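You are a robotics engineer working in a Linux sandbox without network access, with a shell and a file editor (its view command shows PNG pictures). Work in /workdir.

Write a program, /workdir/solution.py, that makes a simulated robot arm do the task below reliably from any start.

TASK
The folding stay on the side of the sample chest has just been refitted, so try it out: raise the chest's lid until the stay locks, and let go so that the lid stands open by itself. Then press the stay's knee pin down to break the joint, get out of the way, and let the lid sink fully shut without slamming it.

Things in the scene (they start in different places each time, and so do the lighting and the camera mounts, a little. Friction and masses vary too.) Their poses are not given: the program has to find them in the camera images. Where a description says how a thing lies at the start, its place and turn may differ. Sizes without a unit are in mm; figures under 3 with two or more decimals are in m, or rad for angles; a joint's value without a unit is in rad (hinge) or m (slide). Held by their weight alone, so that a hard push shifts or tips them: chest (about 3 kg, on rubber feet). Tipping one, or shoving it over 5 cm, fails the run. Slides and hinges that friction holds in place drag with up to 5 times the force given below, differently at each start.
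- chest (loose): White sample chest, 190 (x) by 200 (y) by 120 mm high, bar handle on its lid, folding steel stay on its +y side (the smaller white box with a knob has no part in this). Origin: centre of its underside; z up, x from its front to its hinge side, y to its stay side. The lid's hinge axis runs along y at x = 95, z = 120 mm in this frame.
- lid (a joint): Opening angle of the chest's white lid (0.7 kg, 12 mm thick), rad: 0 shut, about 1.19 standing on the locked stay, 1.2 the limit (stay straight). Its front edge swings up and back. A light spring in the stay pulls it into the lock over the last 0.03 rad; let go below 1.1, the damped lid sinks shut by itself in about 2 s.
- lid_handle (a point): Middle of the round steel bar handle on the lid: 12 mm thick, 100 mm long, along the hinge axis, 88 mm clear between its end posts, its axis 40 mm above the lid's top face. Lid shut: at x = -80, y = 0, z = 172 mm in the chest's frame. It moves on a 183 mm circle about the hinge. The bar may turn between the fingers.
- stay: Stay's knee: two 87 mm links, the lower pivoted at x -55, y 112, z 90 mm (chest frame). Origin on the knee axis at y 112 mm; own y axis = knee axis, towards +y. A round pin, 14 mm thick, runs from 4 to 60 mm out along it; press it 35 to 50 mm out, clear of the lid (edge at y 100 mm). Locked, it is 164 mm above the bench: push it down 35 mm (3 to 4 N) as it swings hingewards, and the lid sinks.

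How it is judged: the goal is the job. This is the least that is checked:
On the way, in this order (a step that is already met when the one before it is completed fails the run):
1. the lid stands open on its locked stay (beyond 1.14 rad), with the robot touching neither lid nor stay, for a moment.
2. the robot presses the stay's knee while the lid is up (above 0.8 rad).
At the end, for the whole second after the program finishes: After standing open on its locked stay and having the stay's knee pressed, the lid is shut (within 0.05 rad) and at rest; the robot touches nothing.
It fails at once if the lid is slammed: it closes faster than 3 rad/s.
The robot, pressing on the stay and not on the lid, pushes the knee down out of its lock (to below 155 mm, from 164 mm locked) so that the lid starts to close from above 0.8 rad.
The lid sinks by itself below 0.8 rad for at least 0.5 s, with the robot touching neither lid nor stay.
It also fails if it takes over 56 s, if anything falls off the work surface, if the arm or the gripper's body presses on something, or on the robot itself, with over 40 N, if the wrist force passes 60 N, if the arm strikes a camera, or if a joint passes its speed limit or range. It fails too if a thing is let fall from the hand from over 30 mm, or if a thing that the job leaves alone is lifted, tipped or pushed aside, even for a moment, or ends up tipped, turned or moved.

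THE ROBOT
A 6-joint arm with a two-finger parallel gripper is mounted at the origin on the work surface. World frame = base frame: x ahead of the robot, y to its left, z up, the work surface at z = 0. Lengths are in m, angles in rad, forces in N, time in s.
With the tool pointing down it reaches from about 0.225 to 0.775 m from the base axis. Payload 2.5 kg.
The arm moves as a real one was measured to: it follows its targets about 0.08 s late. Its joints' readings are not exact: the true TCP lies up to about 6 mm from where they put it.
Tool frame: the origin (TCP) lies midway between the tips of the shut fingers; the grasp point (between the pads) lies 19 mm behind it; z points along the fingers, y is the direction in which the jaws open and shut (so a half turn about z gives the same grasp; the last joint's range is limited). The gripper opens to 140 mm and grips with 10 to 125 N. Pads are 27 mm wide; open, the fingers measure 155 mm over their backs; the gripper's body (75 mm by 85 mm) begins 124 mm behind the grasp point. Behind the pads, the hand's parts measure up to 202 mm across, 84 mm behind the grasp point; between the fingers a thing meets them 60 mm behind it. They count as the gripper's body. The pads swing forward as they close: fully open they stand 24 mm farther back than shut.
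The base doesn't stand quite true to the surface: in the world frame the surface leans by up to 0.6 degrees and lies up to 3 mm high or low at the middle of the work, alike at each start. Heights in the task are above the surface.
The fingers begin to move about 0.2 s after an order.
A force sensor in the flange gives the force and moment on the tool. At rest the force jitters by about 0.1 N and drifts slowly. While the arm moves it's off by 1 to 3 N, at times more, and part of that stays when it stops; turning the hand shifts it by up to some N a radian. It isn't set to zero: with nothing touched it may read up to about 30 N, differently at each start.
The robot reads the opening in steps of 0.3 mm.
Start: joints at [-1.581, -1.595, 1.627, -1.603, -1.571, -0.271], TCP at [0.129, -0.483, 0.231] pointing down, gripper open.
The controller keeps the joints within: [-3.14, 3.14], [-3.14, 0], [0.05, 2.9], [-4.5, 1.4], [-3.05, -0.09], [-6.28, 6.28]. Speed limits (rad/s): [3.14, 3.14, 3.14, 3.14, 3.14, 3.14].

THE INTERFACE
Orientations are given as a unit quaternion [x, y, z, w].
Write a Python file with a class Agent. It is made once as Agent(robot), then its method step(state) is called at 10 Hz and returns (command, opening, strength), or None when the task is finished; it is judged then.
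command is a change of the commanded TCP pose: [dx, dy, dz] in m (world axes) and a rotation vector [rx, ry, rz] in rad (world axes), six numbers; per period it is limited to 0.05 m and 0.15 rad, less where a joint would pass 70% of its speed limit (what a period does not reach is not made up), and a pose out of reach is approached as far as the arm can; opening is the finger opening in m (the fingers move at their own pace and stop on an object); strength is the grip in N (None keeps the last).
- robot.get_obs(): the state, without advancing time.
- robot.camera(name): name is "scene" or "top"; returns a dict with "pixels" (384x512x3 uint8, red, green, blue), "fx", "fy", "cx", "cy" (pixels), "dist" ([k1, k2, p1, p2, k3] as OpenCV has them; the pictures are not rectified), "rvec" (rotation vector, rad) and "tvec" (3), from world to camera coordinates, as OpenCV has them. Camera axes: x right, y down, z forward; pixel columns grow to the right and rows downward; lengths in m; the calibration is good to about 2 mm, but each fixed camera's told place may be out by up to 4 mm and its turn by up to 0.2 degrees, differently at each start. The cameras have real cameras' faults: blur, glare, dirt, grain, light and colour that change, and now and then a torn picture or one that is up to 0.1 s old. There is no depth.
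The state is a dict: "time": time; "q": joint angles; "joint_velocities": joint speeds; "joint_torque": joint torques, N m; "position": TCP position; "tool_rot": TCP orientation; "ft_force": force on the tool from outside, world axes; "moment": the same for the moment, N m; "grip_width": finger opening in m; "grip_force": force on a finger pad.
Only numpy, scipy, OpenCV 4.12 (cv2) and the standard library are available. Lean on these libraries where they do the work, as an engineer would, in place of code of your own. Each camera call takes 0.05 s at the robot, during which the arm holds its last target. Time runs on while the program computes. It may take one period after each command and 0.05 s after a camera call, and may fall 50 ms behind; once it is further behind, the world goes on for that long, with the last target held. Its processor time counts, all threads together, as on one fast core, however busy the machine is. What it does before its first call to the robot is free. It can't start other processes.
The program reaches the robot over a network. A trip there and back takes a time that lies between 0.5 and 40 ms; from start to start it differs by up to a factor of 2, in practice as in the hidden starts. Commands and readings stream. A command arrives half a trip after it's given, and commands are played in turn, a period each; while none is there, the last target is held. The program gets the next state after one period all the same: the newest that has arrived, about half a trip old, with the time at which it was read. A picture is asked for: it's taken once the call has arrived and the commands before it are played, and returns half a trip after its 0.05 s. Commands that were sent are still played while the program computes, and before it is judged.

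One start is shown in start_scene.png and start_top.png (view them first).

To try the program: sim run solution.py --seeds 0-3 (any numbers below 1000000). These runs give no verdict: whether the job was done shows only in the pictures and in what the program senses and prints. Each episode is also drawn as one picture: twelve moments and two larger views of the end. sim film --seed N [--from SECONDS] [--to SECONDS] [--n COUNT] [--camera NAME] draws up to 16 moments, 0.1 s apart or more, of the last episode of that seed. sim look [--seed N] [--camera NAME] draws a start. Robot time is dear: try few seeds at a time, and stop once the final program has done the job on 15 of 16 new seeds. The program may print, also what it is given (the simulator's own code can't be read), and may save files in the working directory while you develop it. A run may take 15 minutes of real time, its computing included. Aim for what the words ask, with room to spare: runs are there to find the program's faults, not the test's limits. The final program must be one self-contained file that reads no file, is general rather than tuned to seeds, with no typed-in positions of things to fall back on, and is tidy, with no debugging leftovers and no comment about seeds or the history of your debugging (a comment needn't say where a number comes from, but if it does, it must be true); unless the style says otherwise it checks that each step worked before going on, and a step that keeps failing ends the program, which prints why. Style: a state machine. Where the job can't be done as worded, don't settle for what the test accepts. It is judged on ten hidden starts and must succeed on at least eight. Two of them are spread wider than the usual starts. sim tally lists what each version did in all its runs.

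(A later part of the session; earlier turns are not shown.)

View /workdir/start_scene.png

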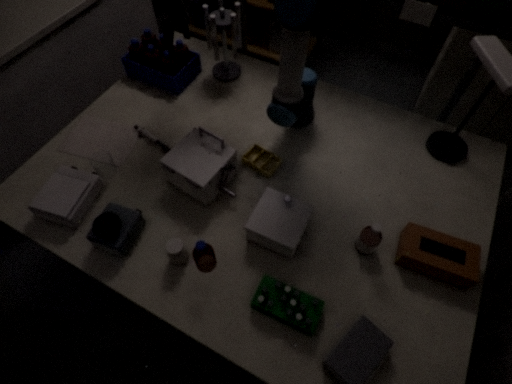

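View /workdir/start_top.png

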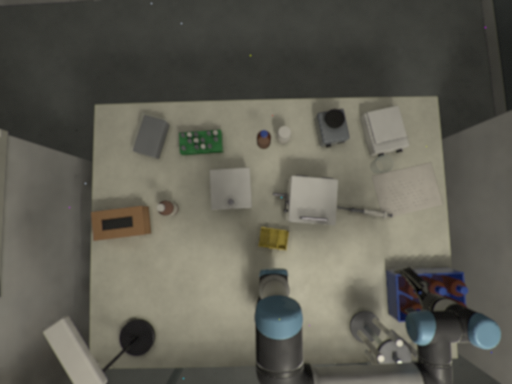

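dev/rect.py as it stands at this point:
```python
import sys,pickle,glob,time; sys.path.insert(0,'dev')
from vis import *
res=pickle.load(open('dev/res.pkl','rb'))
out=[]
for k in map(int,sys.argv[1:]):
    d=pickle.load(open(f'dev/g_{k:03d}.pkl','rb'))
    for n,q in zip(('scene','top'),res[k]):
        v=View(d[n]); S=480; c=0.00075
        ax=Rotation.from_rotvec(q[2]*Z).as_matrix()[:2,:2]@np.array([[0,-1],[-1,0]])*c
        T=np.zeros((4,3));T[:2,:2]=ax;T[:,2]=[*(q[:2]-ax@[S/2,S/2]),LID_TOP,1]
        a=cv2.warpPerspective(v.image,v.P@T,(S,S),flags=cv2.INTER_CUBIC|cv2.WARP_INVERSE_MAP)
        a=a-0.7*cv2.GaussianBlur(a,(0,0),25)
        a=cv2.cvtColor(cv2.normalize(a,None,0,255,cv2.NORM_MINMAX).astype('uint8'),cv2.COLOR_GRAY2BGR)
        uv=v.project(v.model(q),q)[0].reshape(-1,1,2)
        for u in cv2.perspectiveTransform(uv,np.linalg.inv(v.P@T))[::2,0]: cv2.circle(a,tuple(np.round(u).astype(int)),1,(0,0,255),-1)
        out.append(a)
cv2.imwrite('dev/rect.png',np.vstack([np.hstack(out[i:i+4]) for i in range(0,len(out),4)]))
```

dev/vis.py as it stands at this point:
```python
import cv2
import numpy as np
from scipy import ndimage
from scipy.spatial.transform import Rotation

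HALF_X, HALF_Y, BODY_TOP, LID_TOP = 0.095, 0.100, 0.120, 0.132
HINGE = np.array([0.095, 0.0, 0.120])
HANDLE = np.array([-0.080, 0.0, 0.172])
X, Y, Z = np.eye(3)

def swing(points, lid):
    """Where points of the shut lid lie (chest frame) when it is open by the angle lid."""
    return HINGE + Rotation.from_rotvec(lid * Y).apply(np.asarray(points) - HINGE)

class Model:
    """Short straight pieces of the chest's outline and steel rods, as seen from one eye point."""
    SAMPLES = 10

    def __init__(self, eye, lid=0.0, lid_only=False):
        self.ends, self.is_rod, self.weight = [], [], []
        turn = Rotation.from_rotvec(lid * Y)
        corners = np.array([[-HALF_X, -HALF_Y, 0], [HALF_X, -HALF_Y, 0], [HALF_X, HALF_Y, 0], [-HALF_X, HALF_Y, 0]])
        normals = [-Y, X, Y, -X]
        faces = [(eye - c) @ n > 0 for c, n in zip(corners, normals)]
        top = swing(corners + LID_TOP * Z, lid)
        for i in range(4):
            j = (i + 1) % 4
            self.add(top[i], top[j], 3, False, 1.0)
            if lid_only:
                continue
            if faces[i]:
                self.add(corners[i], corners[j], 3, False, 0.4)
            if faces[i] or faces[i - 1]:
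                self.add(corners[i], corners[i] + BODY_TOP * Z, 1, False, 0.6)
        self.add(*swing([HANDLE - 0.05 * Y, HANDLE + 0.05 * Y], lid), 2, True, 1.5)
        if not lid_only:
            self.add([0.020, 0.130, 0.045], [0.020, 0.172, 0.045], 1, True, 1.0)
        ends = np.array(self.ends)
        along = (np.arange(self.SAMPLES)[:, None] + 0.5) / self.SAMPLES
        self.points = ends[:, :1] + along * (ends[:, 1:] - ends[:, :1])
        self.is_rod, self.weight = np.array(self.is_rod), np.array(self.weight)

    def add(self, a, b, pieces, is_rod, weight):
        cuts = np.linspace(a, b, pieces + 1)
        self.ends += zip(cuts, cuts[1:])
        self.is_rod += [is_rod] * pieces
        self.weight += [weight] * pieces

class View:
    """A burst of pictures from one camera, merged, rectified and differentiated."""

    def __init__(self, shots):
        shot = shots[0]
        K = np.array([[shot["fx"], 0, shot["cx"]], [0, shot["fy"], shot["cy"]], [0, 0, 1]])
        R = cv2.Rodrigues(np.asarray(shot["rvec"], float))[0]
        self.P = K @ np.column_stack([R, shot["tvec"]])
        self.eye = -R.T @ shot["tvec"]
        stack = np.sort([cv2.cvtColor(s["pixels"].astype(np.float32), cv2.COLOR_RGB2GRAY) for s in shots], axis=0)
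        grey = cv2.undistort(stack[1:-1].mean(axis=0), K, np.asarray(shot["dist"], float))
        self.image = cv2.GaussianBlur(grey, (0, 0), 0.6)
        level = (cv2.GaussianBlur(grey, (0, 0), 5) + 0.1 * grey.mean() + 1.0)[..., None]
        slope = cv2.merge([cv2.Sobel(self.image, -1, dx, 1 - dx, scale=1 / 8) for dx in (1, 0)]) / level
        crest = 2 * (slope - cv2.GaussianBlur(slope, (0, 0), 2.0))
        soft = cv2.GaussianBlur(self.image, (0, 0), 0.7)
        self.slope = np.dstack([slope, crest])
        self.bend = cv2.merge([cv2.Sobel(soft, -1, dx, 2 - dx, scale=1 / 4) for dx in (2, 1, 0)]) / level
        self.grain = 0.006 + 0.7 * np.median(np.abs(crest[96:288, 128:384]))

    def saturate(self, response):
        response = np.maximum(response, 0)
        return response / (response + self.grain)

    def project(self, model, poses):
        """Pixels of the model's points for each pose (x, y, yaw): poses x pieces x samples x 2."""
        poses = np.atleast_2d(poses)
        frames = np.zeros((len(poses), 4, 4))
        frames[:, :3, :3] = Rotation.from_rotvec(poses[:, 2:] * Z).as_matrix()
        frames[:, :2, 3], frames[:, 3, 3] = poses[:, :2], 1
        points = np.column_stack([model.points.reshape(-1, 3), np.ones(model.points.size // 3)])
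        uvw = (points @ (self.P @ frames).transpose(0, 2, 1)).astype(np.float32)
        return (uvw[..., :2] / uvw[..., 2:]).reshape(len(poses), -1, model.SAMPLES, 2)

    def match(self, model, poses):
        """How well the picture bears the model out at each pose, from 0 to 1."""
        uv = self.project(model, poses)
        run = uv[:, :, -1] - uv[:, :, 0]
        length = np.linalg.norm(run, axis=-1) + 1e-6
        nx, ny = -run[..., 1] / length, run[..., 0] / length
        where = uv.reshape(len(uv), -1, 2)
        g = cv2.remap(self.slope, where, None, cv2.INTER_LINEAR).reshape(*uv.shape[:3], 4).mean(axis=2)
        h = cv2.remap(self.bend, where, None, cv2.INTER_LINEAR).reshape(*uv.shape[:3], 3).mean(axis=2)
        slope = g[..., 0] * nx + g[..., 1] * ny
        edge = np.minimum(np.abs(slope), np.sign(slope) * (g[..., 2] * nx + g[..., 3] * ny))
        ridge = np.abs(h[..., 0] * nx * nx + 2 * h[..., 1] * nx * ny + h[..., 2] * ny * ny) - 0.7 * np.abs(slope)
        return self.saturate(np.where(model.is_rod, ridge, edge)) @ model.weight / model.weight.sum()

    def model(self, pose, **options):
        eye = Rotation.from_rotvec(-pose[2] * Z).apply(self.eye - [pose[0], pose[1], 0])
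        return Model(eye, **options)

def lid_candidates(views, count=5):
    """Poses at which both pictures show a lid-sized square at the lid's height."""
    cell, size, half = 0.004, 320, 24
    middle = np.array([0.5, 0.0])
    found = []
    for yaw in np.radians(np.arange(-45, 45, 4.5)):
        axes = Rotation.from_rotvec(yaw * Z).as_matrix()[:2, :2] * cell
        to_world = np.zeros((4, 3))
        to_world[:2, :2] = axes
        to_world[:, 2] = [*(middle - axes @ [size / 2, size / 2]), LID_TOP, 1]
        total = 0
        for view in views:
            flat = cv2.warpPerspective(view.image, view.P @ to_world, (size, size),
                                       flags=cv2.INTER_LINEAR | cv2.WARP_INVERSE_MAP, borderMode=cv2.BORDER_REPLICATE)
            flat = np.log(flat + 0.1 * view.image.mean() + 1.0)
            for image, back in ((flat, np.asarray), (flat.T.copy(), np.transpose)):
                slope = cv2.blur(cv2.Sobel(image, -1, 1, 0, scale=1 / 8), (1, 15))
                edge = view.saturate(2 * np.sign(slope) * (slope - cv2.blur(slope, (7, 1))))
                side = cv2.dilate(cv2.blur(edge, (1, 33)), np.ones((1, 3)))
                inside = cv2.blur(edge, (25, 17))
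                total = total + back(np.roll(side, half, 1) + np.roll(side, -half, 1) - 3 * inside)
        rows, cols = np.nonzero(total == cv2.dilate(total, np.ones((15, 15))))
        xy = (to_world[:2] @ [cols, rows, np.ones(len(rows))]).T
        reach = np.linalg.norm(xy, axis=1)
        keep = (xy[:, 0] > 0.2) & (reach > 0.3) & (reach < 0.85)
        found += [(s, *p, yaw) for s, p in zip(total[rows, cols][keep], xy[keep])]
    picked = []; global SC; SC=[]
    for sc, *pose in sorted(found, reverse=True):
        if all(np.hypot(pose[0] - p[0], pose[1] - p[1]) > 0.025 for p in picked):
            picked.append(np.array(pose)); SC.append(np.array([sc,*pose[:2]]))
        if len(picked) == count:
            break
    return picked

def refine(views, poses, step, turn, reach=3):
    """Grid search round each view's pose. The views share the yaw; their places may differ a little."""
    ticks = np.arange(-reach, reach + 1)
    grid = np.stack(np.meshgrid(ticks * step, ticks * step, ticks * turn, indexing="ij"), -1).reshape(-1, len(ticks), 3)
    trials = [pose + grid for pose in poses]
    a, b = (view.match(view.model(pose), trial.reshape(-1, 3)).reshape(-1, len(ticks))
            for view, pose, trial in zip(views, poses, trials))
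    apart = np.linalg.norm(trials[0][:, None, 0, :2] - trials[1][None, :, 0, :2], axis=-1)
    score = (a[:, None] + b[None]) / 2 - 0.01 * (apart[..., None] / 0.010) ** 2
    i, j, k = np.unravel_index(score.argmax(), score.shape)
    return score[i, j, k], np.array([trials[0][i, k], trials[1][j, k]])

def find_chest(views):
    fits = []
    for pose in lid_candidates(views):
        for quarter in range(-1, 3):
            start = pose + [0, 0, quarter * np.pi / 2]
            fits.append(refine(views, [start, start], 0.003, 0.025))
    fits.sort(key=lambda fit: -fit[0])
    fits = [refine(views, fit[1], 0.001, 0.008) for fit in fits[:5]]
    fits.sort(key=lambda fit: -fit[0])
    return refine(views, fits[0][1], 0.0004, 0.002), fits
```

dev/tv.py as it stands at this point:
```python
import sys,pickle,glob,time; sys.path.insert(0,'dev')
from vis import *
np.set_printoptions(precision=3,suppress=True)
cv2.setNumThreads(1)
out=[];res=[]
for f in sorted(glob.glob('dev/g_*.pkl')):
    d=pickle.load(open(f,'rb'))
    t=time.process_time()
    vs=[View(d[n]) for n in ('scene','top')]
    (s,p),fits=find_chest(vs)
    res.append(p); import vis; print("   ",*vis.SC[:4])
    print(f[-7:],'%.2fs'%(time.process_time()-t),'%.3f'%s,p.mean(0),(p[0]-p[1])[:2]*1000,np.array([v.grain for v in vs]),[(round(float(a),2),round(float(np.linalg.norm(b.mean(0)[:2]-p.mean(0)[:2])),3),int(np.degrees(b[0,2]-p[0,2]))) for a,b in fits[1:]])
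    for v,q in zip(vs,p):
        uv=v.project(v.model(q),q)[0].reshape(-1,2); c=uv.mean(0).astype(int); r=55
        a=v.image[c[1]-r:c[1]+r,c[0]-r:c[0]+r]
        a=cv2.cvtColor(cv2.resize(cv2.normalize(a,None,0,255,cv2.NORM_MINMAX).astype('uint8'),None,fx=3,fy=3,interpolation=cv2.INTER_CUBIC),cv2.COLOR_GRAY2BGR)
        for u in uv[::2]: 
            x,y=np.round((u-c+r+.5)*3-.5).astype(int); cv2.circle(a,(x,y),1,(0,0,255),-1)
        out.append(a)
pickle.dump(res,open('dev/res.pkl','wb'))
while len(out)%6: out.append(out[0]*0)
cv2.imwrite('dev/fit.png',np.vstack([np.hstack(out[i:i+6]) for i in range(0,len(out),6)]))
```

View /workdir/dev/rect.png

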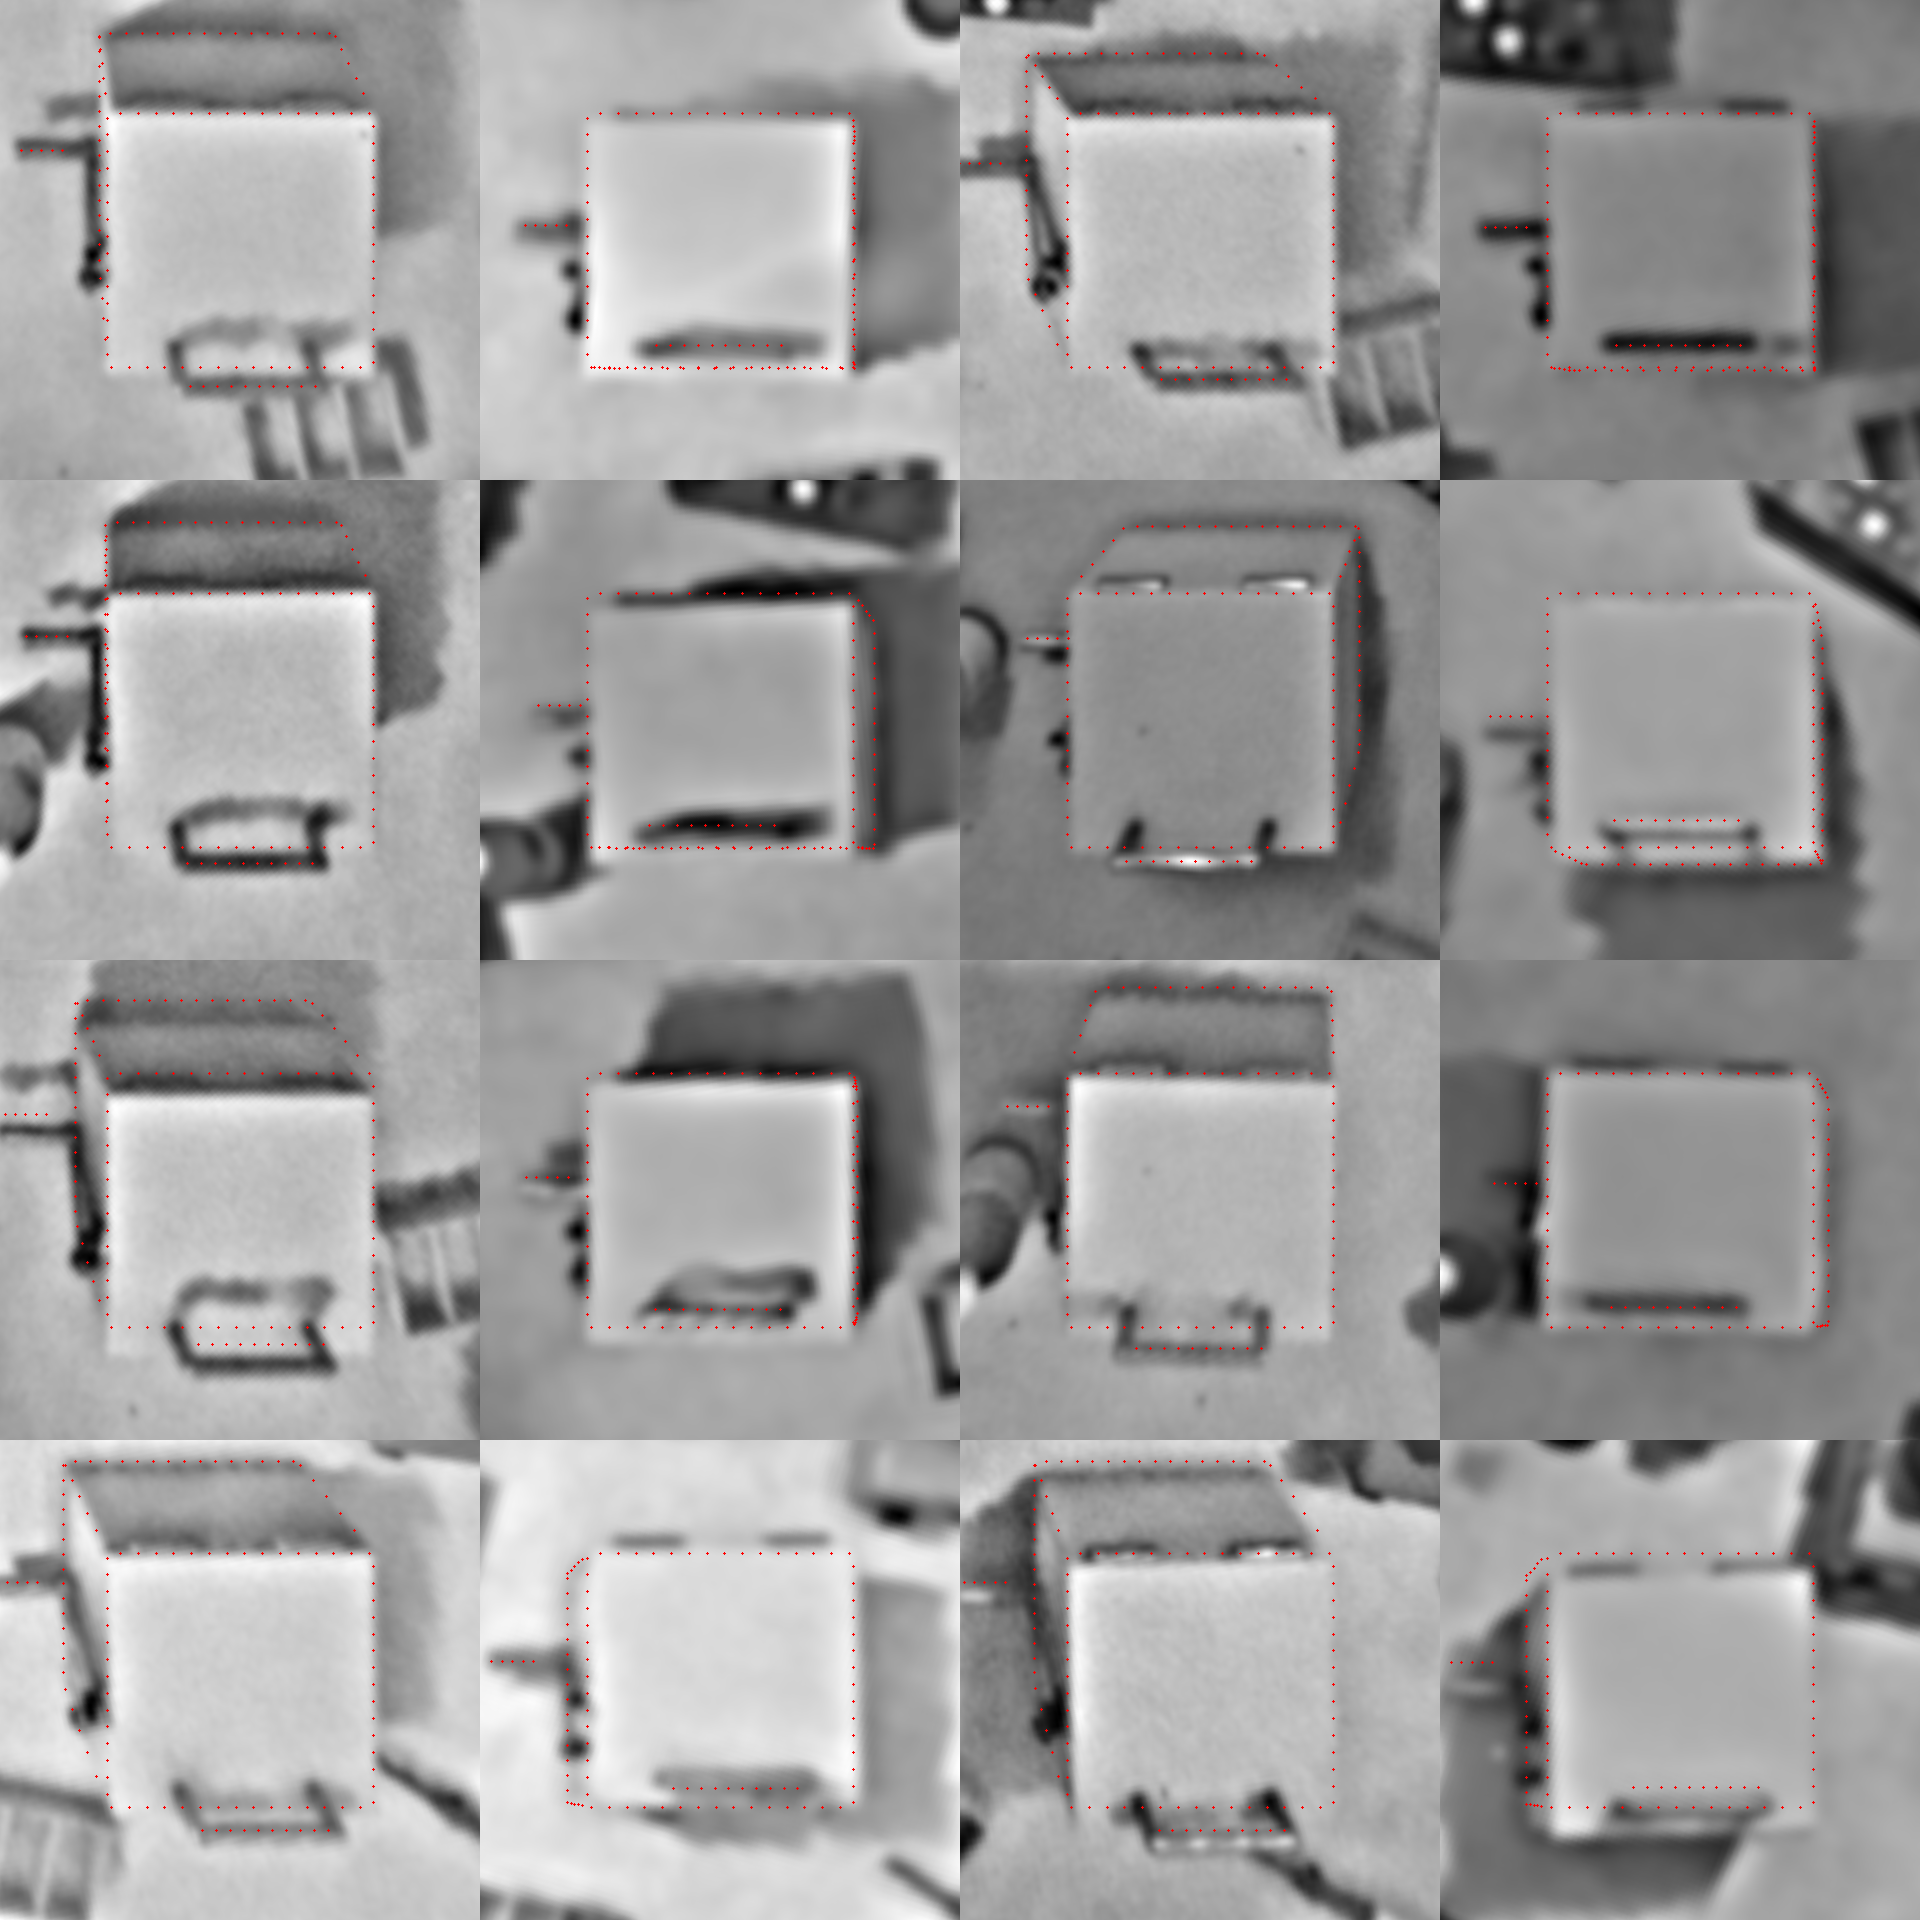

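```bash
cd /workdir; python3 - <<'E'
s=open('dev/vis.py').read()
a=s.index('class Model'); b=s.index('class View')
s=s[:a]+'''G=dict(front=-0.102,rear=0.095,side=0.100,bx=0.098,bz=0.120,b0=0.030,b1=0.080,px=0.019,pz=0.045,foot=0.003,post=0.05,hx=-0.08)
EDGE, LID_EDGE, ROD = range(3)
class Model:
    """Short straight pieces of the chest's outline and steel rods, as seen from one eye point."""
    SAMPLES = 10

    def __init__(self, eye, lid=0.0, lid_only=False):
        self.ends, self.kind, self.weight = [], [], []
        corners = np.array([[-HALF_X, -HALF_Y, 0], [HALF_X, -HALF_Y, 0], [HALF_X, HALF_Y, 0], [-HALF_X, HALF_Y, 0]])
        faces = [(eye - c) @ n > 0.05 for c, n in zip(corners, [-Y, X, Y, -X])]
        top = swing([[G['front'], -G['side'], LID_TOP], [G['rear'], -G['side'], LID_TOP], [G['rear'], G['side'], LID_TOP], [G['front'], G['side'], LID_TOP]], lid)
        H=np.array([G['hx'],0,0.172])
        for i in range(4):
            j = (i + 1) % 4
            self.add(top[i], top[j], 3, LID_EDGE, 1.0)
            if lid_only:
                continue
            if faces[i]:
                self.add(corners[i]+G['foot']*Z, corners[j]+G['foot']*Z, 3, EDGE, 0.2)
            if faces[i] or faces[i - 1]:
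                self.add(corners[i], corners[i] + BODY_TOP * Z, 1, EDGE, 0.5)
        self.add(*swing([H - 0.05 * Y, H + 0.05 * Y], lid), 2, ROD, 1.5)
        for side in (-1, 1):
            if abs(eye[0])>0.3: self.add(*swing([H + side*G['post'] * Y-0.008*Z, H + side*G['post'] * Y-0.038*Z], lid), 1, ROD, 1.0)
            if not lid_only: self.add([G['bx'],side*G['b0'],G['bz']],[G['bx'],side*G['b1'],G['bz']],1,ROD,0.7)
        if not lid_only:
            self.add([G['px'], 0.130, G['pz']], [G['px'], 0.170, G['pz']], 1, ROD, 1.5)
        ends = np.array(self.ends)
        along = (np.arange(self.SAMPLES)[:, None] + 0.5) / self.SAMPLES
        self.points = ends[:, :1] + along * (ends[:, 1:] - ends[:, :1])
        self.kind, self.weight = np.array(self.kind), np.array(self.weight)

    def add(self, a, b, pieces, kind, weight):
        cuts = np.linspace(a, b, pieces + 1)
        self.ends += zip(cuts, cuts[1:])
        self.kind += [kind] * pieces
        self.weight += [weight] * pieces

'''+s[b:]
a=s.index('        ridge = np.abs'); b=s.index('    def model(')
s=s[:a]+'''        bend = h[..., 0] * nx * nx + 2 * h[..., 1] * nx * ny + h[..., 2] * ny * ny
        is_rod = model.kind == ROD
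        support = self.saturate(np.where(is_rod, 0.5*(np.abs(bend) - 0.7 * np.abs(slope)), edge))
        unusual = is_rod & (bend < 0) | (model.kind == LID_EDGE) & (slope > 0)
        return (support * np.where(is_rod, np.where(unusual,0.7,1), np.where(unusual, 0.5, 1.0))) @ model.weight / model.weight.sum()

'''+s[b:]
a=s.index('def refine'); 
s=s[:a]+'''def refine(views, poses, step, steps, turn, turns):
    """Grid search round each view's pose. The views share the yaw; their places may differ a little."""
    shifts, yaws = np.arange(-steps, steps + 1) * step, np.arange(-turns, turns + 1) * turn
    grid = np.stack(np.meshgrid(shifts, shifts, yaws, indexing="ij"), -1).reshape(-1, len(yaws), 3)
    trials = [pose + grid for pose in poses]
    a, b = (view.match(view.model(pose), trial.reshape(-1, 3)).reshape(-1, len(yaws))
            for view, pose, trial in zip(views, poses, trials))
    apart = np.linalg.norm(trials[0][:, None, 0, :2] - trials[1][None, :, 0, :2], axis=-1)
    score = (a[:, None] + b[None]) / 2 - 0.015 * (apart[..., None] / 0.010) ** 2
    i, j, k = np.unravel_index(score.argmax(), score.shape)
    return score[i, j, k], np.array([trials[0][i, k], trials[1][j, k]])

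def find_chest(views):
    fits = []
    for pose in lid_candidates(views):
        for quarter in range(-1, 3):
            start = pose + [0, 0, quarter * np.pi / 2]
            fits.append(refine(views, [start, start], 0.004, 5, 0.03, 2))
    fits.sort(key=lambda fit: -fit[0])
    fits = [refine(views, fit[1], 0.002, 6, 0.012, 3) for fit in fits[:4]]
    fits.sort(key=lambda fit: -fit[0])
    return refine(views, fits[0][1], 0.0007, 4, 0.003, 4), fits
'''
s=s.replace("count=5","count=6").replace("> 0.025 for","> 0.02 for")
open('dev/vis.py','w').write(s)
E
sed -i 's/; import vis; print("   ",\*vis.SC\[:4\])//' dev/tv.py; python3 dev/tv.py
cat > dev/geo.py <<'E'
import sys,pickle,glob; sys.path.insert(0,'dev')
from vis import *
np.set_printoptions(precision=3,suppress=True,linewidth=200)
res=pickle.load(open('dev/res.pkl','rb'))
V=[[View(pickle.load(open(f,'rb'))[n]) for n in('scene','top')] for f in sorted(glob.glob('dev/g_*.pkl'))]
for k in ['front','rear','side','bx','bz','px','pz','foot','post','hx']:
    g0=G[k]
    for c in (0,1):
        r=[]
        for d in np.arange(-8,9,2):
            G[k]=g0+d/1000
            r.append(np.mean([vs[c].match(vs[c].model(p[c]),p[c]) for vs,p in zip(V,res)]))
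        print(k,c,g0,(np.array(r)-max(r))*100)
    G[k]=g0
E
python3 dev/geo.py
```

```text
000.pkl 0.93s 0.733 [0.503 0.164 0.109] [-10.6  -2. ] [0.012 0.008] [(0.56, 0.004, -90), (0.56, 0.008, 179), (0.55, 0.005, 90)]
001.pkl 0.94s 0.791 [ 0.581 -0.251  0.23 ] [ 4.  -2.7] [0.015 0.009] [(0.6, 0.006, 179), (0.54, 0.005, -89), (0.54, 0.006, 90)]
002.pkl 0.91s 0.736 [ 0.557  0.153 -0.227] [-2.7  3.3] [0.013 0.009] [(0.53, 0.006, 178), (0.52, 0.006, 90), (0.51, 0.004, -90)]
003.pkl 0.90s 0.680 [ 0.513  0.121 -0.523] [0. 0.] [0.016 0.008] [(0.51, 0.008, 181), (0.5, 0.006, -89), (0.49, 0.006, 90)]
004.pkl 0.90s 0.726 [ 0.537  0.308 -0.082] [-3.4 -1.4] [0.017 0.008] [(0.56, 0.007, 180), (0.55, 0.006, -89), (0.51, 0.004, 89)]
005.pkl 0.96s 0.651 [0.526 0.311 0.571] [2.7 0.6] [0.012 0.008] [(0.61, 0.005, -90), (0.57, 0.008, 179), (0.55, 0.007, 89)]
006.pkl 0.96s 0.672 [ 0.54  -0.185 -0.459] [ 4. -2.] [0.012 0.009] [(0.54, 0.007, 181), (0.52, 0.006, 91), (0.5, 0.004, -88)]
007.pkl 0.88s 0.641 [ 0.574  0.184 -0.052] [ 4. -2.] [0.011 0.009] [(0.51, 0.009, 180), (0.5, 0.009, 90), (0.5, 0.009, -88)]
008.pkl 0.94s 0.660 [ 0.537 -0.128 -0.314] [0.7 0. ] [0.047 0.008] [(0.52, 0.008, 180), (0.52, 0.004, 90), (0.49, 0.006, -90)]
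009.pkl 0.98s 0.710 [ 0.563 -0.158 -0.018] [-5.3  1.4] [0.012 0.008] [(0.52, 0.006, 180), (0.5, 0.005, 90), (0.49, 0.006, -89)]
010.pkl 0.87s 0.755 [ 0.476  0.173 -0.163] [-2.7  3.4] [0.015 0.008] [(0.61, 0.006, 91), (0.58, 0.004, -88), (0.57, 0.006, 181)]
011.pkl 0.95s 0.457 [ 0.656 -0.122  3.274] [-11.3  -2.7] [0.021 0.007] [(0.43, 0.012, -93), (0.42, 0.014, -273), (0.4, 0.001, -178)]
012.pkl 0.90s 0.744 [0.447 0.287 0.269] [3.4 2. ] [0.012 0.008] [(0.58, 0.007, 179), (0.55, 0.003, -90), (0.55, 0.004, 89)]
013.pkl 0.89s 0.663 [ 0.567 -0.164  0.302] [-0.6 -2. ] [0.011 0.009] [(0.52, 0.007, 89), (0.52, 0.006, 179), (0.51, 0.008, -90)]
014.pkl 0.80s 0.628 [ 0.579 -0.157  0.393] [ 0.  -1.4] [0.013 0.008] [(0.56, 0.004, 89), (0.53, 0.007, 178), (0.52, 0.003, -88)]
015.pkl 0.77s 0.657 [ 0.501  0.107 -0.13 ] [4. 0.] [0.027 0.008] [(0.56, 0.004, 90), (0.55, 0.005, 179), (0.54, 0.002, -88)]
front 0 -0.102 [-3.79  -3.646 -2.06  -0.873  0.    -0.294 -1.538 -3.177 -4.966]
front 1 -0.102 [-5.107 -4.077 -2.112 -0.52   0.    -0.636 -2.265 -3.779 -3.624]
rear 0 0.095 [-6.125 -2.381 -1.124  0.    -0.289 -2.338 -4.954 -7.585 -8.522]
rear 1 0.095 [-3.539 -1.419 -0.197  0.    -0.472 -2.571 -7.612 -9.528 -9.895]
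side 0 0.1 [-19.789 -14.949  -5.947  -0.788   0.     -1.94   -6.423 -11.787 -18.578]
side 1 0.1 [-19.021  -9.828  -4.141  -1.108   0.     -0.75   -3.201  -8.834 -14.7  ]
bx 0 0.098 [-2.876 -2.294 -1.073 -0.18   0.    -0.398 -1.255 -1.997 -2.729]
bx 1 0.098 [-3.091 -3.394 -3.371 -3.061 -1.354 -0.443  0.    -0.888 -1.909]
bz 0 0.12 [-1.004 -0.455 -0.078 -0.055  0.    -0.132 -0.371 -0.564 -0.773]
bz 1 0.12 [-2.005 -1.738 -1.405 -0.954 -0.668 -0.48  -0.293 -0.128  0.   ]
px 0 0.019 [-2.754 -3.554 -3.983 -2.483  0.    -0.169 -2.239 -4.022 -4.213]
px 1 0.019 [-2.865 -1.841 -0.578  0.    -0.099 -1.883 -3.005 -3.196 -3.08 ]
pz 0 0.045 [-2.477 -0.936 -0.31   0.    -0.167 -1.069 -2.546 -3.234 -3.614]
pz 1 0.045 [ 0.    -0.006 -0.035 -0.09  -0.163 -0.256 -0.374 -0.529 -0.718]
foot 0 0.003 [ 0.    -0.091 -0.333 -0.456 -0.239 -0.383 -0.464 -0.337 -0.132]
foot 1 0.003 [-0.04  -0.017 -0.004  0.    -0.001 -0.007 -0.019 -0.034 -0.052]
post 0 0.05 [-5.796 -5.681 -3.382 -0.616  0.    -1.815 -5.016 -5.477 -5.784]
post 1 0.05 [0. 0. 0. 0. 0. 0. 0. 0. 0.]
hx 0 -0.08 [-11.892 -10.886  -7.26   -2.242   0.     -3.822  -8.7   -11.117 -11.469]
hx 1 -0.08 [-7.044 -7.303 -6.921 -2.191  0.    -0.961 -5.652 -7.779 -7.419]
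```

```bash
cd /workdir; sed -i 's/bx=0.098,bz=0.120/bx=0.101,bz=0.124/; s/rear=0.095/rear=0.094/' dev/vis.py; cat > dev/d11.py <<'E'
import sys,pickle,glob; sys.path.insert(0,'dev')
from vis import *
import vis
np.set_printoptions(precision=3,suppress=True,linewidth=200)
d=pickle.load(open('dev/g_011.pkl','rb'));vs=[View(d[n]) for n in('scene','top')]
print(np.array(lid_candidates(vs,12)),np.array(vis.SC))
p=np.array([.605,-.129,.108]);print(refine(vs,[p,p],.002,6,.012,3))
cv2.imwrite('dev/t.png',np.hstack([cv2.resize(np.vstack([np.hstack([x['pixels'][140:240,140:350,::-1]*(3 if n=='scene' else 1) for x in d[n][i:i+2]]) for i in (0,2,4)]),None,fx=2,fy=2) for n in ('scene','top')]))
E
python3 dev/d11.py
```

```text
[[ 0.646 -0.121  0.079]
 [ 0.559  0.183 -0.314]
 [ 0.566  0.202 -0.393]
 [ 0.633 -0.092  0.393]
 [ 0.728  0.104 -0.471]
 [ 0.631 -0.135  0.707]
 [ 0.636 -0.069 -0.707]
 [ 0.753  0.112 -0.236]
 [ 0.537  0.156 -0.785]
 [ 0.597  0.206  0.471]
 [ 0.836  0.14   0.   ]
 [ 0.527  0.057  0.157]] [[ 4.797  0.646 -0.121]
 [ 4.097  0.559  0.183]
 [ 3.669  0.566  0.202]
 [ 3.469  0.633 -0.092]
 [ 2.864  0.728  0.104]
 [ 2.822  0.631 -0.135]
 [ 2.806  0.636 -0.069]
 [ 2.774  0.753  0.112]
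 [ 2.629  0.537  0.156]
 [ 2.588  0.597  0.206]
 [ 2.527  0.836  0.14 ]
 [ 2.514  0.527  0.057]]
(np.float64(0.6869227554014502), array([[ 0.613, -0.127,  0.096],
       [ 0.607, -0.127,  0.096]]))
```

```bash
cd /workdir; python3 - <<'E'
s=open('dev/vis.py').read()
s=s.replace("0.004, 320, 24","0.004, 320, 25").replace("np.ones((15, 15))","np.ones((5, 5))").replace("count=6","count=8")
s=s.replace("""                side = cv2.dilate(cv2.blur(edge, (1, 33)), np.ones((1, 3)))
""","""                rising, falling = (cv2.dilate(cv2.blur(np.where(sign * slope > 0, edge, edge / 2), (1, 33)), np.ones((1, 3))) for sign in (1, -1))
""").replace("np.roll(side, half, 1) + np.roll(side, -half, 1) - 3 * inside","np.roll(rising, half, 1) + np.roll(falling, -half, 1) - 2 * inside")
s=s.replace("found += [","keep &= total[rows, cols] > 0.4 * total.max()\n        found += [")
open('dev/vis.py','w').write(s)
E
python3 dev/d11.py; sed -i 's/^    res.append(p)/    res.append(p); import vis; print("   ",[int(1000*np.linalg.norm(c[1:]-p.mean(0)[:2])) for c in vis.SC],end=" ")/' dev/tv.py; python3 dev/tv.py; python3 dev/rect.py 0 3 5 6 7 11 13 14
```

View /workdir/dev/rect.png

```text
[[ 0.61  -0.124  0.079]
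 [ 0.638 -0.122  0.079]
 [ 0.666 -0.119  0.079]
 [ 0.563  0.194 -0.314]
 [ 0.54   0.189 -0.314]
 [ 0.61  -0.161  0.157]
 [ 0.614 -0.18   0.157]
 [ 0.548  0.21  -0.393]
 [ 0.821 -0.107  0.079]
 [ 0.603 -0.084  0.079]
 [ 0.644 -0.09   0.55 ]
 [ 0.812  0.084  0.   ]] [[ 5.391  0.61  -0.124]
 [ 4.691  0.638 -0.122]
 [ 4.296  0.666 -0.119]
 [ 3.213  0.563  0.194]
 [ 3.138  0.54   0.189]
 [ 3.029  0.61  -0.161]
 [ 2.987  0.614 -0.18 ]
 [ 2.833  0.548  0.21 ]
 [ 2.761  0.821 -0.107]
 [ 2.706  0.603 -0.084]
 [ 2.701  0.644 -0.09 ]
 [ 2.667  0.812  0.084]]
(np.float64(0.6869227554014502), array([[ 0.613, -0.127,  0.096],
       [ 0.607, -0.127,  0.096]]))
    [4, 36, 312, 339, 306, 334, 246, 45] 000.pkl 1.08s 0.748 [0.503 0.164 0.109] [-10.6  -1.3] [0.012 0.008] [(0.55, 0.008, 179), (0.55, 0.005, -90), (0.55, 0.008, 90)]
    [3, 19, 44, 35, 42, 28, 39, 240] 001.pkl 1.02s 0.805 [ 0.581 -0.252  0.236] [ 4.7 -2.7] [0.015 0.009] [(0.8, 0.001, 0), (0.67, 0.005, 1), (0.59, 0.008, 179)]
    [1, 24, 308, 42, 279, 222, 330, 206] 002.pkl 0.97s 0.744 [ 0.556  0.153 -0.233] [-2.7  3.3] [0.013 0.009] [(0.74, 0.001, 0), (0.54, 0.006, 179), (0.53, 0.007, 90)]
    [1, 293, 23, 25, 303, 272, 209, 34] 003.pkl 0.96s 0.682 [ 0.513  0.122 -0.477] [2.  2.6] [0.016 0.008] [(0.67, 0.002, -2), (0.5, 0.009, 178), (0.5, 0.01, 177)]
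    [4, 35, 482, 16, 59, 44, 40, 458] 004.pkl 0.96s 0.726 [ 0.537  0.308 -0.082] [-2.7 -1.3] [0.017 0.008] [(0.55, 0.009, 180), (0.55, 0.004, -89), (0.52, 0.006, 89)]
    [9, 14, 496, 487, 27, 42, 42, 519] 005.pkl 1.20s 0.676 [0.523 0.311 0.586] [-3.3 -2. ] [0.012 0.008] [(0.67, 0.001, 0), (0.62, 0.005, -90), (0.61, 0.006, -90)]
    [5, 16, 615, 27, 392, 432, 60, 568] 006.pkl 1.25s 0.680 [ 0.54  -0.185 -0.456] [ 4.6 -2.1] [0.012 0.009] [(0.63, 0.001, 3), (0.55, 0.01, 180), (0.51, 0.007, 90)]
    [6, 40, 20, 421, 28, 205, 423, 59] 007.pkl 1.14s 0.661 [ 0.574  0.184 -0.049] [ 4.1 -1.3] [0.011 0.009] [(0.65, 0.001, 0), (0.52, 0.009, 180), (0.51, 0.01, -88)]
    [5, 24, 373, 339, 350, 278, 22, 383] 008.pkl 1.09s 0.666 [ 0.538 -0.129 -0.309] [0.7 0. ] [0.047 0.008] [(0.66, 0.0, 0), (0.66, 0.001, 0), (0.54, 0.007, 180)]
    [3, 29, 378, 38, 346, 28, 19, 26] 009.pkl 1.22s 0.725 [ 0.563 -0.158 -0.018] [-5.3  1.3] [0.012 0.008] [(0.72, 0.001, 0), (0.53, 0.009, 179), (0.49, 0.005, 90)]
    [1, 42, 19, 412, 407, 26, 386, 25] 010.pkl 1.17s 0.763 [ 0.476  0.173 -0.166] [-2.7  2.6] [0.015 0.008] [(0.76, 0.001, 0), (0.75, 0.001, 0), (0.63, 0.007, 91)]
    [2, 29, 57, 323, 322, 34, 54, 341] 011.pkl 1.23s 0.697 [ 0.609 -0.126  0.094] [6. 0.] [0.021 0.007] [(0.58, 0.006, 180), (0.54, 0.004, 90), (0.52, 0.005, -88)]
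    [3, 20, 458, 484, 453, 478, 38, 20] 012.pkl 1.21s 0.767 [0.446 0.287 0.266] [3.3 2. ] [0.012 0.008] [(0.76, 0.0, 0), (0.58, 0.008, 180), (0.56, 0.003, -90)]
    [3, 21, 356, 22, 531, 575, 45, 230] 013.pkl 1.13s 0.680 [ 0.566 -0.164  0.299] [ 0.7 -2. ] [0.011 0.009] [(0.6, 0.003, -2), (0.52, 0.006, 89), (0.52, 0.007, 179)]
    [5, 26, 372, 23, 24, 48, 44, 17] 014.pkl 1.17s 0.636 [ 0.578 -0.158  0.389] [ 0.7 -0.7] [0.013 0.008] [(0.63, 0.0, 0), (0.55, 0.005, 88), (0.55, 0.005, 89)]
    [5, 48, 264, 297, 272, 303, 76, 48] 015.pkl 1.06s 0.670 [ 0.502  0.107 -0.124] [ 3.3 -0.7] [0.027 0.008] [(0.58, 0.003, 89), (0.58, 0.003, 178), (0.53, 0.005, -89)]
```

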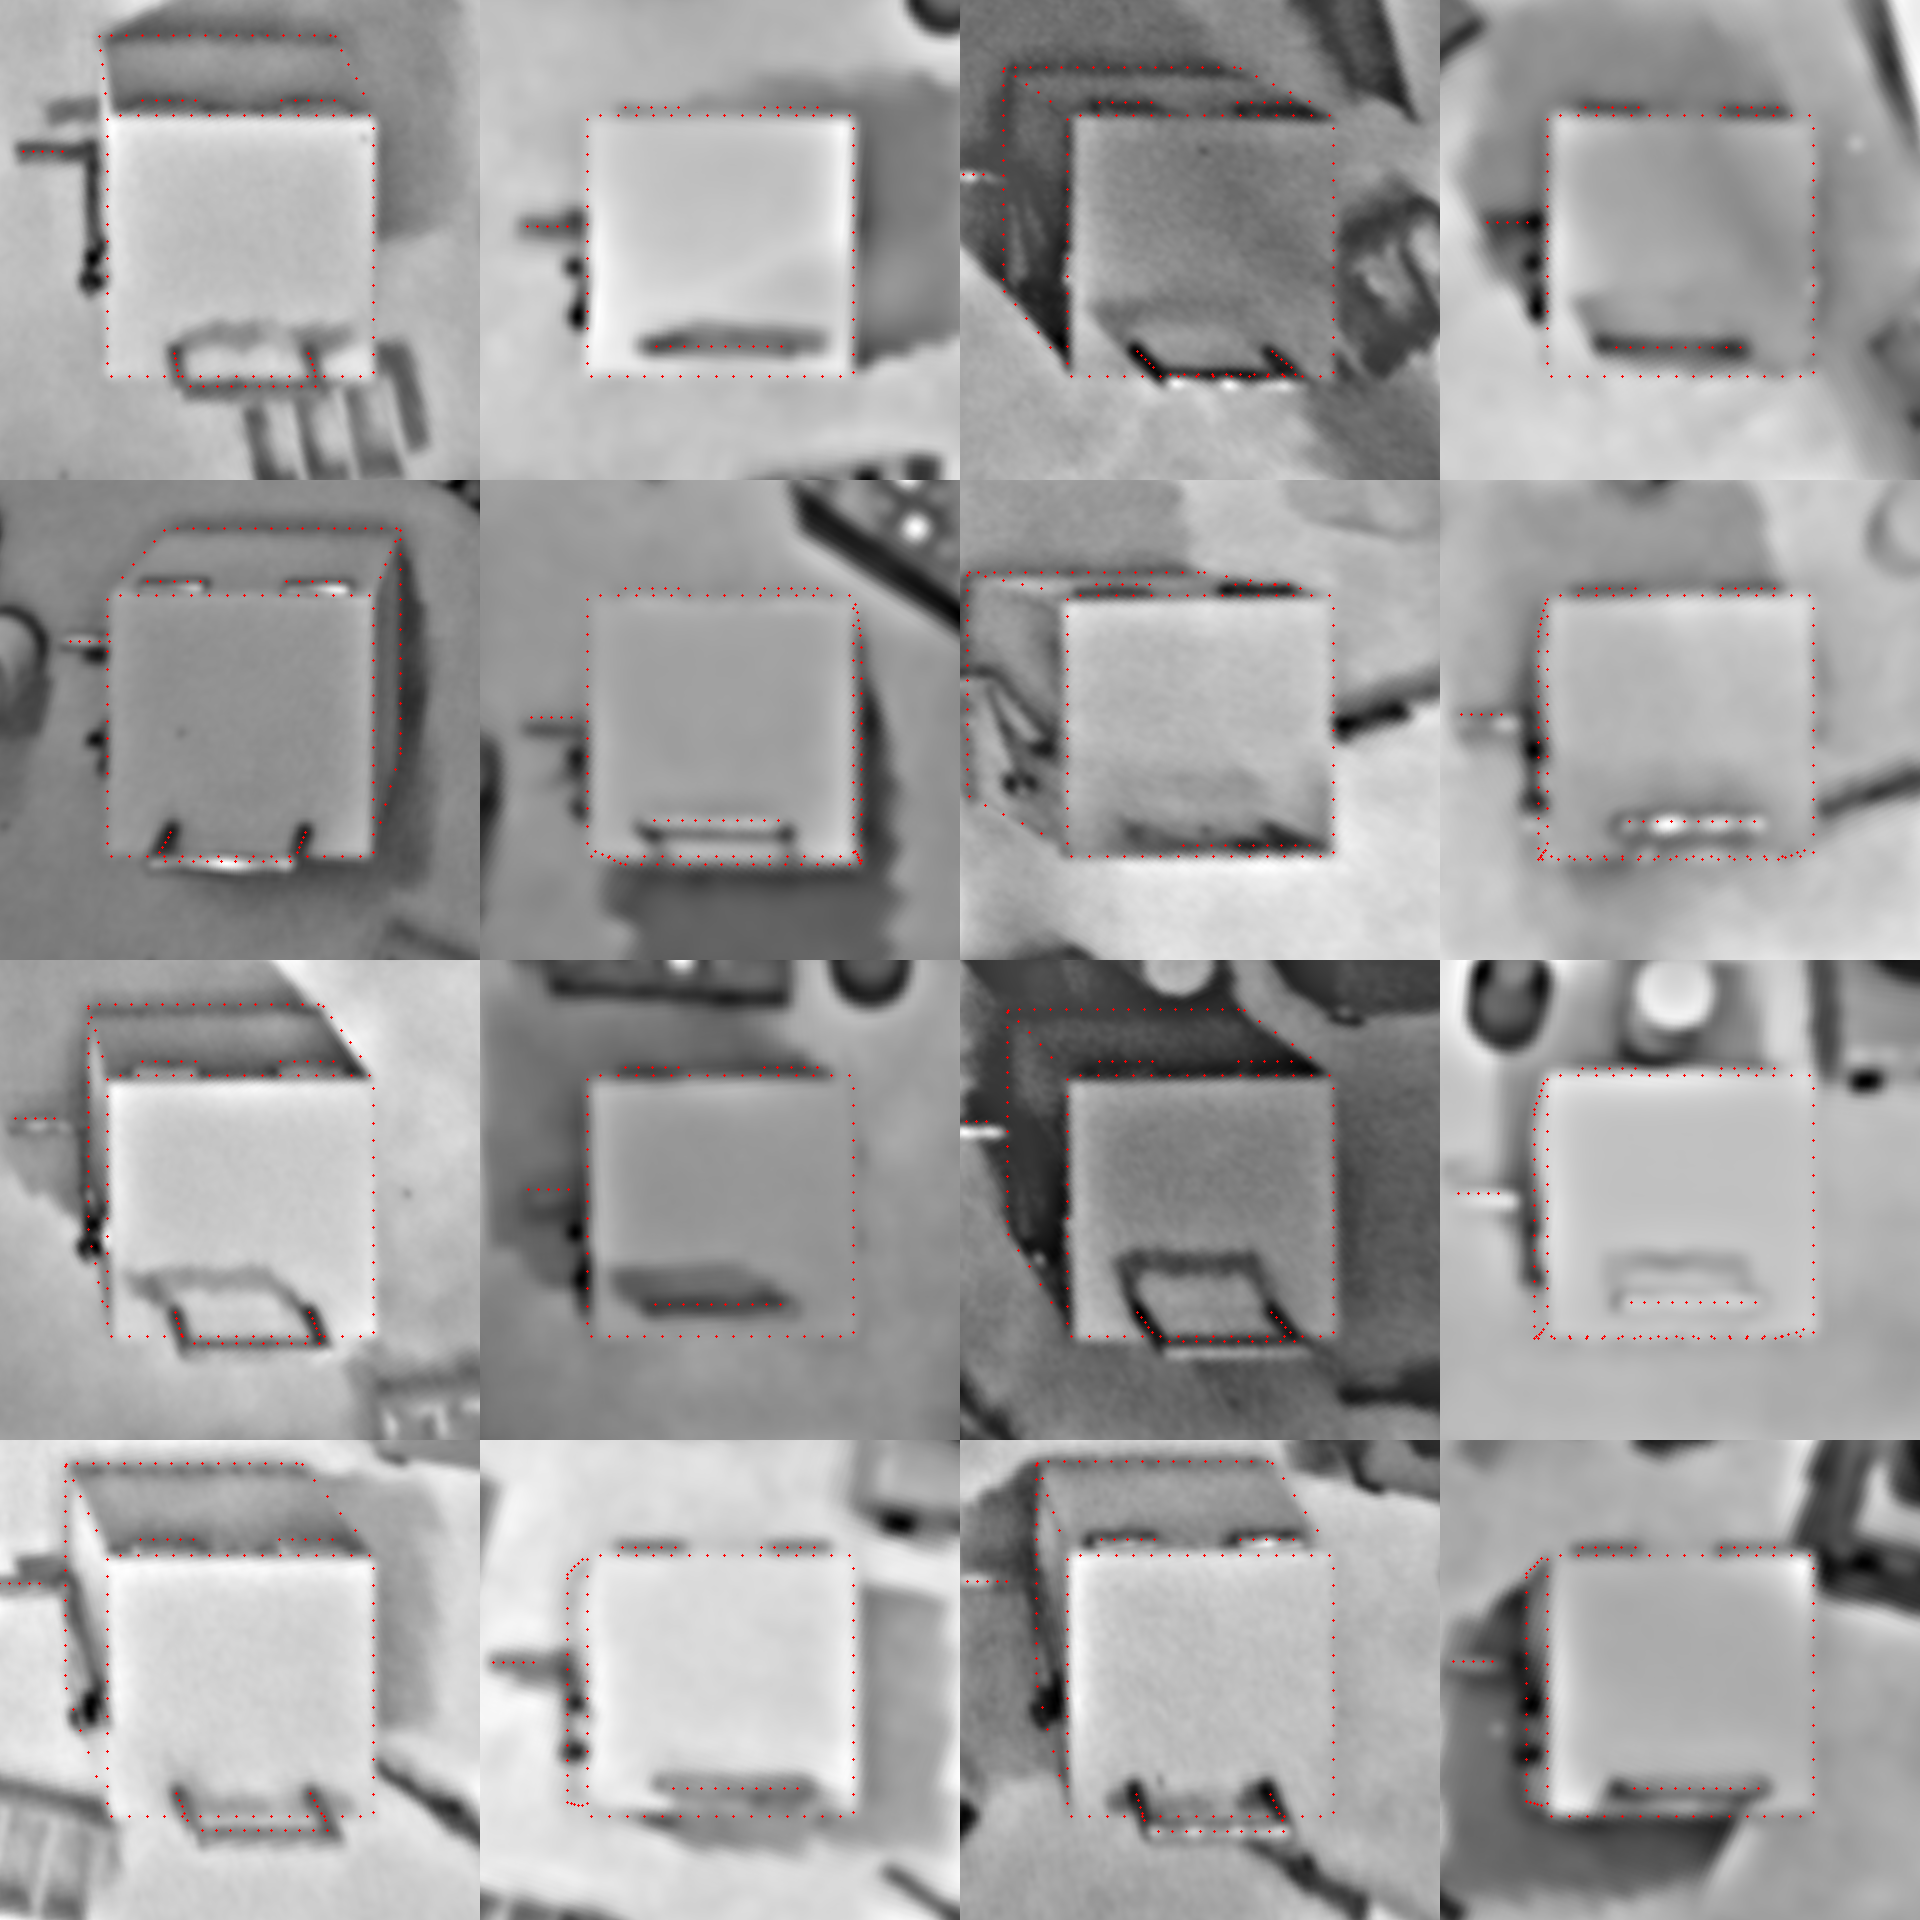

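```bash
cd /workdir; cat > dev/yaw.py <<'E'
import sys,pickle,glob; sys.path.insert(0,'dev')
from vis import *
from scipy.optimize import minimize
np.set_printoptions(precision=1,suppress=True,linewidth=200)
res=pickle.load(open('dev/res.pkl','rb'))
V=[[View(pickle.load(open(f,'rb'))[n]) for n in('scene','top')] for f in sorted(glob.glob('dev/g_*.pkl'))]
for mult in (1,4,12):
  for wr,we in ((1,1),(0.3,0.5),(0.3,0),(0,0)):
    out=[]
    for vs,p in zip(V,res):
        r=[]
        for v,q in zip(vs,p):
            g=v.grain; v.grain=g*mult
            m=v.model(q); m.weight=m.weight*np.array([we,1,wr])[m.kind]
            gr=np.stack(np.meshgrid(np.arange(-5,6)*.001,np.arange(-5,6)*.001,np.arange(-10,11)*.004),-1).reshape(-1,3)+q
            s=v.match(m,gr); r.append(gr[s.argmax()]); v.grain=g
        out.append(np.r_[r[0]-r[1],(r[0][2]+r[1][2])/2-p[0,2]]*1000)
    out=np.array(out); print(mult,wr,we,out.mean(0),out.std(0),out[:,2])
E
python3 dev/yaw.py
```

```text
1 1 1 [ -0.   -0.1 -14.    0.5] [ 4.9  2.4 11.5  7.1] [-16. -20. -12. -36. -20.   4.   4. -20.  -8. -28.   0. -28.  -4. -16.  -4. -20.]
1 0.3 0.5 [  0.6  -0.2 -14.5  -2.8] [ 4.9  2.2 15.3  9.5] [ -8. -12. -16. -32. -24. -12.   4. -20.  12.  -8.   4. -24.  -4. -48.  -8. -36.]
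1 0.3 0 [  0.6  -0.1 -14.8  -1.6] [ 4.6  2.4 15.9 10.1] [  0. -16. -16. -32. -20.  -4.   4. -20.   0. -16.  12. -24.  -4. -52. -12. -36.]
1 0 0 [ 0.4 -0.1  0.  -1. ] [ 4.4  2.3 13.8 11.7] [  8.  -8.  28.   8.  -4. -12. -12. -16.  20. -16.   8.   8.   8. -16. -16.  12.]
4 1 1 [ -0.6  -0.3 -12.   -0. ] [ 4.7  2.4 10.9  5.6] [-16. -24. -12.  -4. -24.  -4.   8. -20. -12. -32.   0. -24.   0. -16. -12.   0.]
4 0.3 0.5 [ 0.5 -0.1 -9.3 -1.6] [4.4 2.2 6.7 7.9] [ -8. -12. -12.   0.  -8. -20.  -4. -12.  -4.  -8. -20.  -4.   4. -12.  -8. -20.]
4 0.3 0 [ 0.6 -0.  -8.8 -1.1] [4.2 2.5 6.  8.5] [  0. -12. -12.   0.  -8. -12.   0. -12.  -4. -12. -16. -12.   0. -12.  -8. -20.]
4 0 0 [ 0.6 -0.   0.5 -2.5] [ 4.1  2.7  8.5 11.8] [  4.  -8.   8.   0.   0. -16.  -4.  -4.  12.   8.   0.  12.   4. -12.  -8.  12.]
12 1 1 [ -0.5  -0.6 -10.   -1.8] [ 4.5  2.5 10.   5.7] [ -8. -20. -12.   0. -20. -16.   4. -24. -12. -28.   0.  -8.   8. -12. -12.   0.]
12 0.3 0.5 [ 0.1 -0.3 -4.2 -0.9] [4.2 2.5 7.3 8.5] [ -8. -12. -12.   4.  -8. -12.   8. -12.  -4.  -4. -12.   8.   4.  -4.  -8.   4.]
12 0.3 0 [ 0.2 -0.3 -4.5 -0.8] [4.1 2.5 6.6 8.7] [ -4. -12. -12.   8.  -4.   0.  -8. -12.  -4.  -4. -16.   8.   0.  -8.  -4.   0.]
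12 0 0 [ 0.6 -0.  -0.5 -2.3] [ 4.   2.8  7.3 10.7] [  0. -12.  -4.  -4.  -4. -16.   0.   0.   0.   8.   0.  12.   4.   8.  -8.   8.]
```

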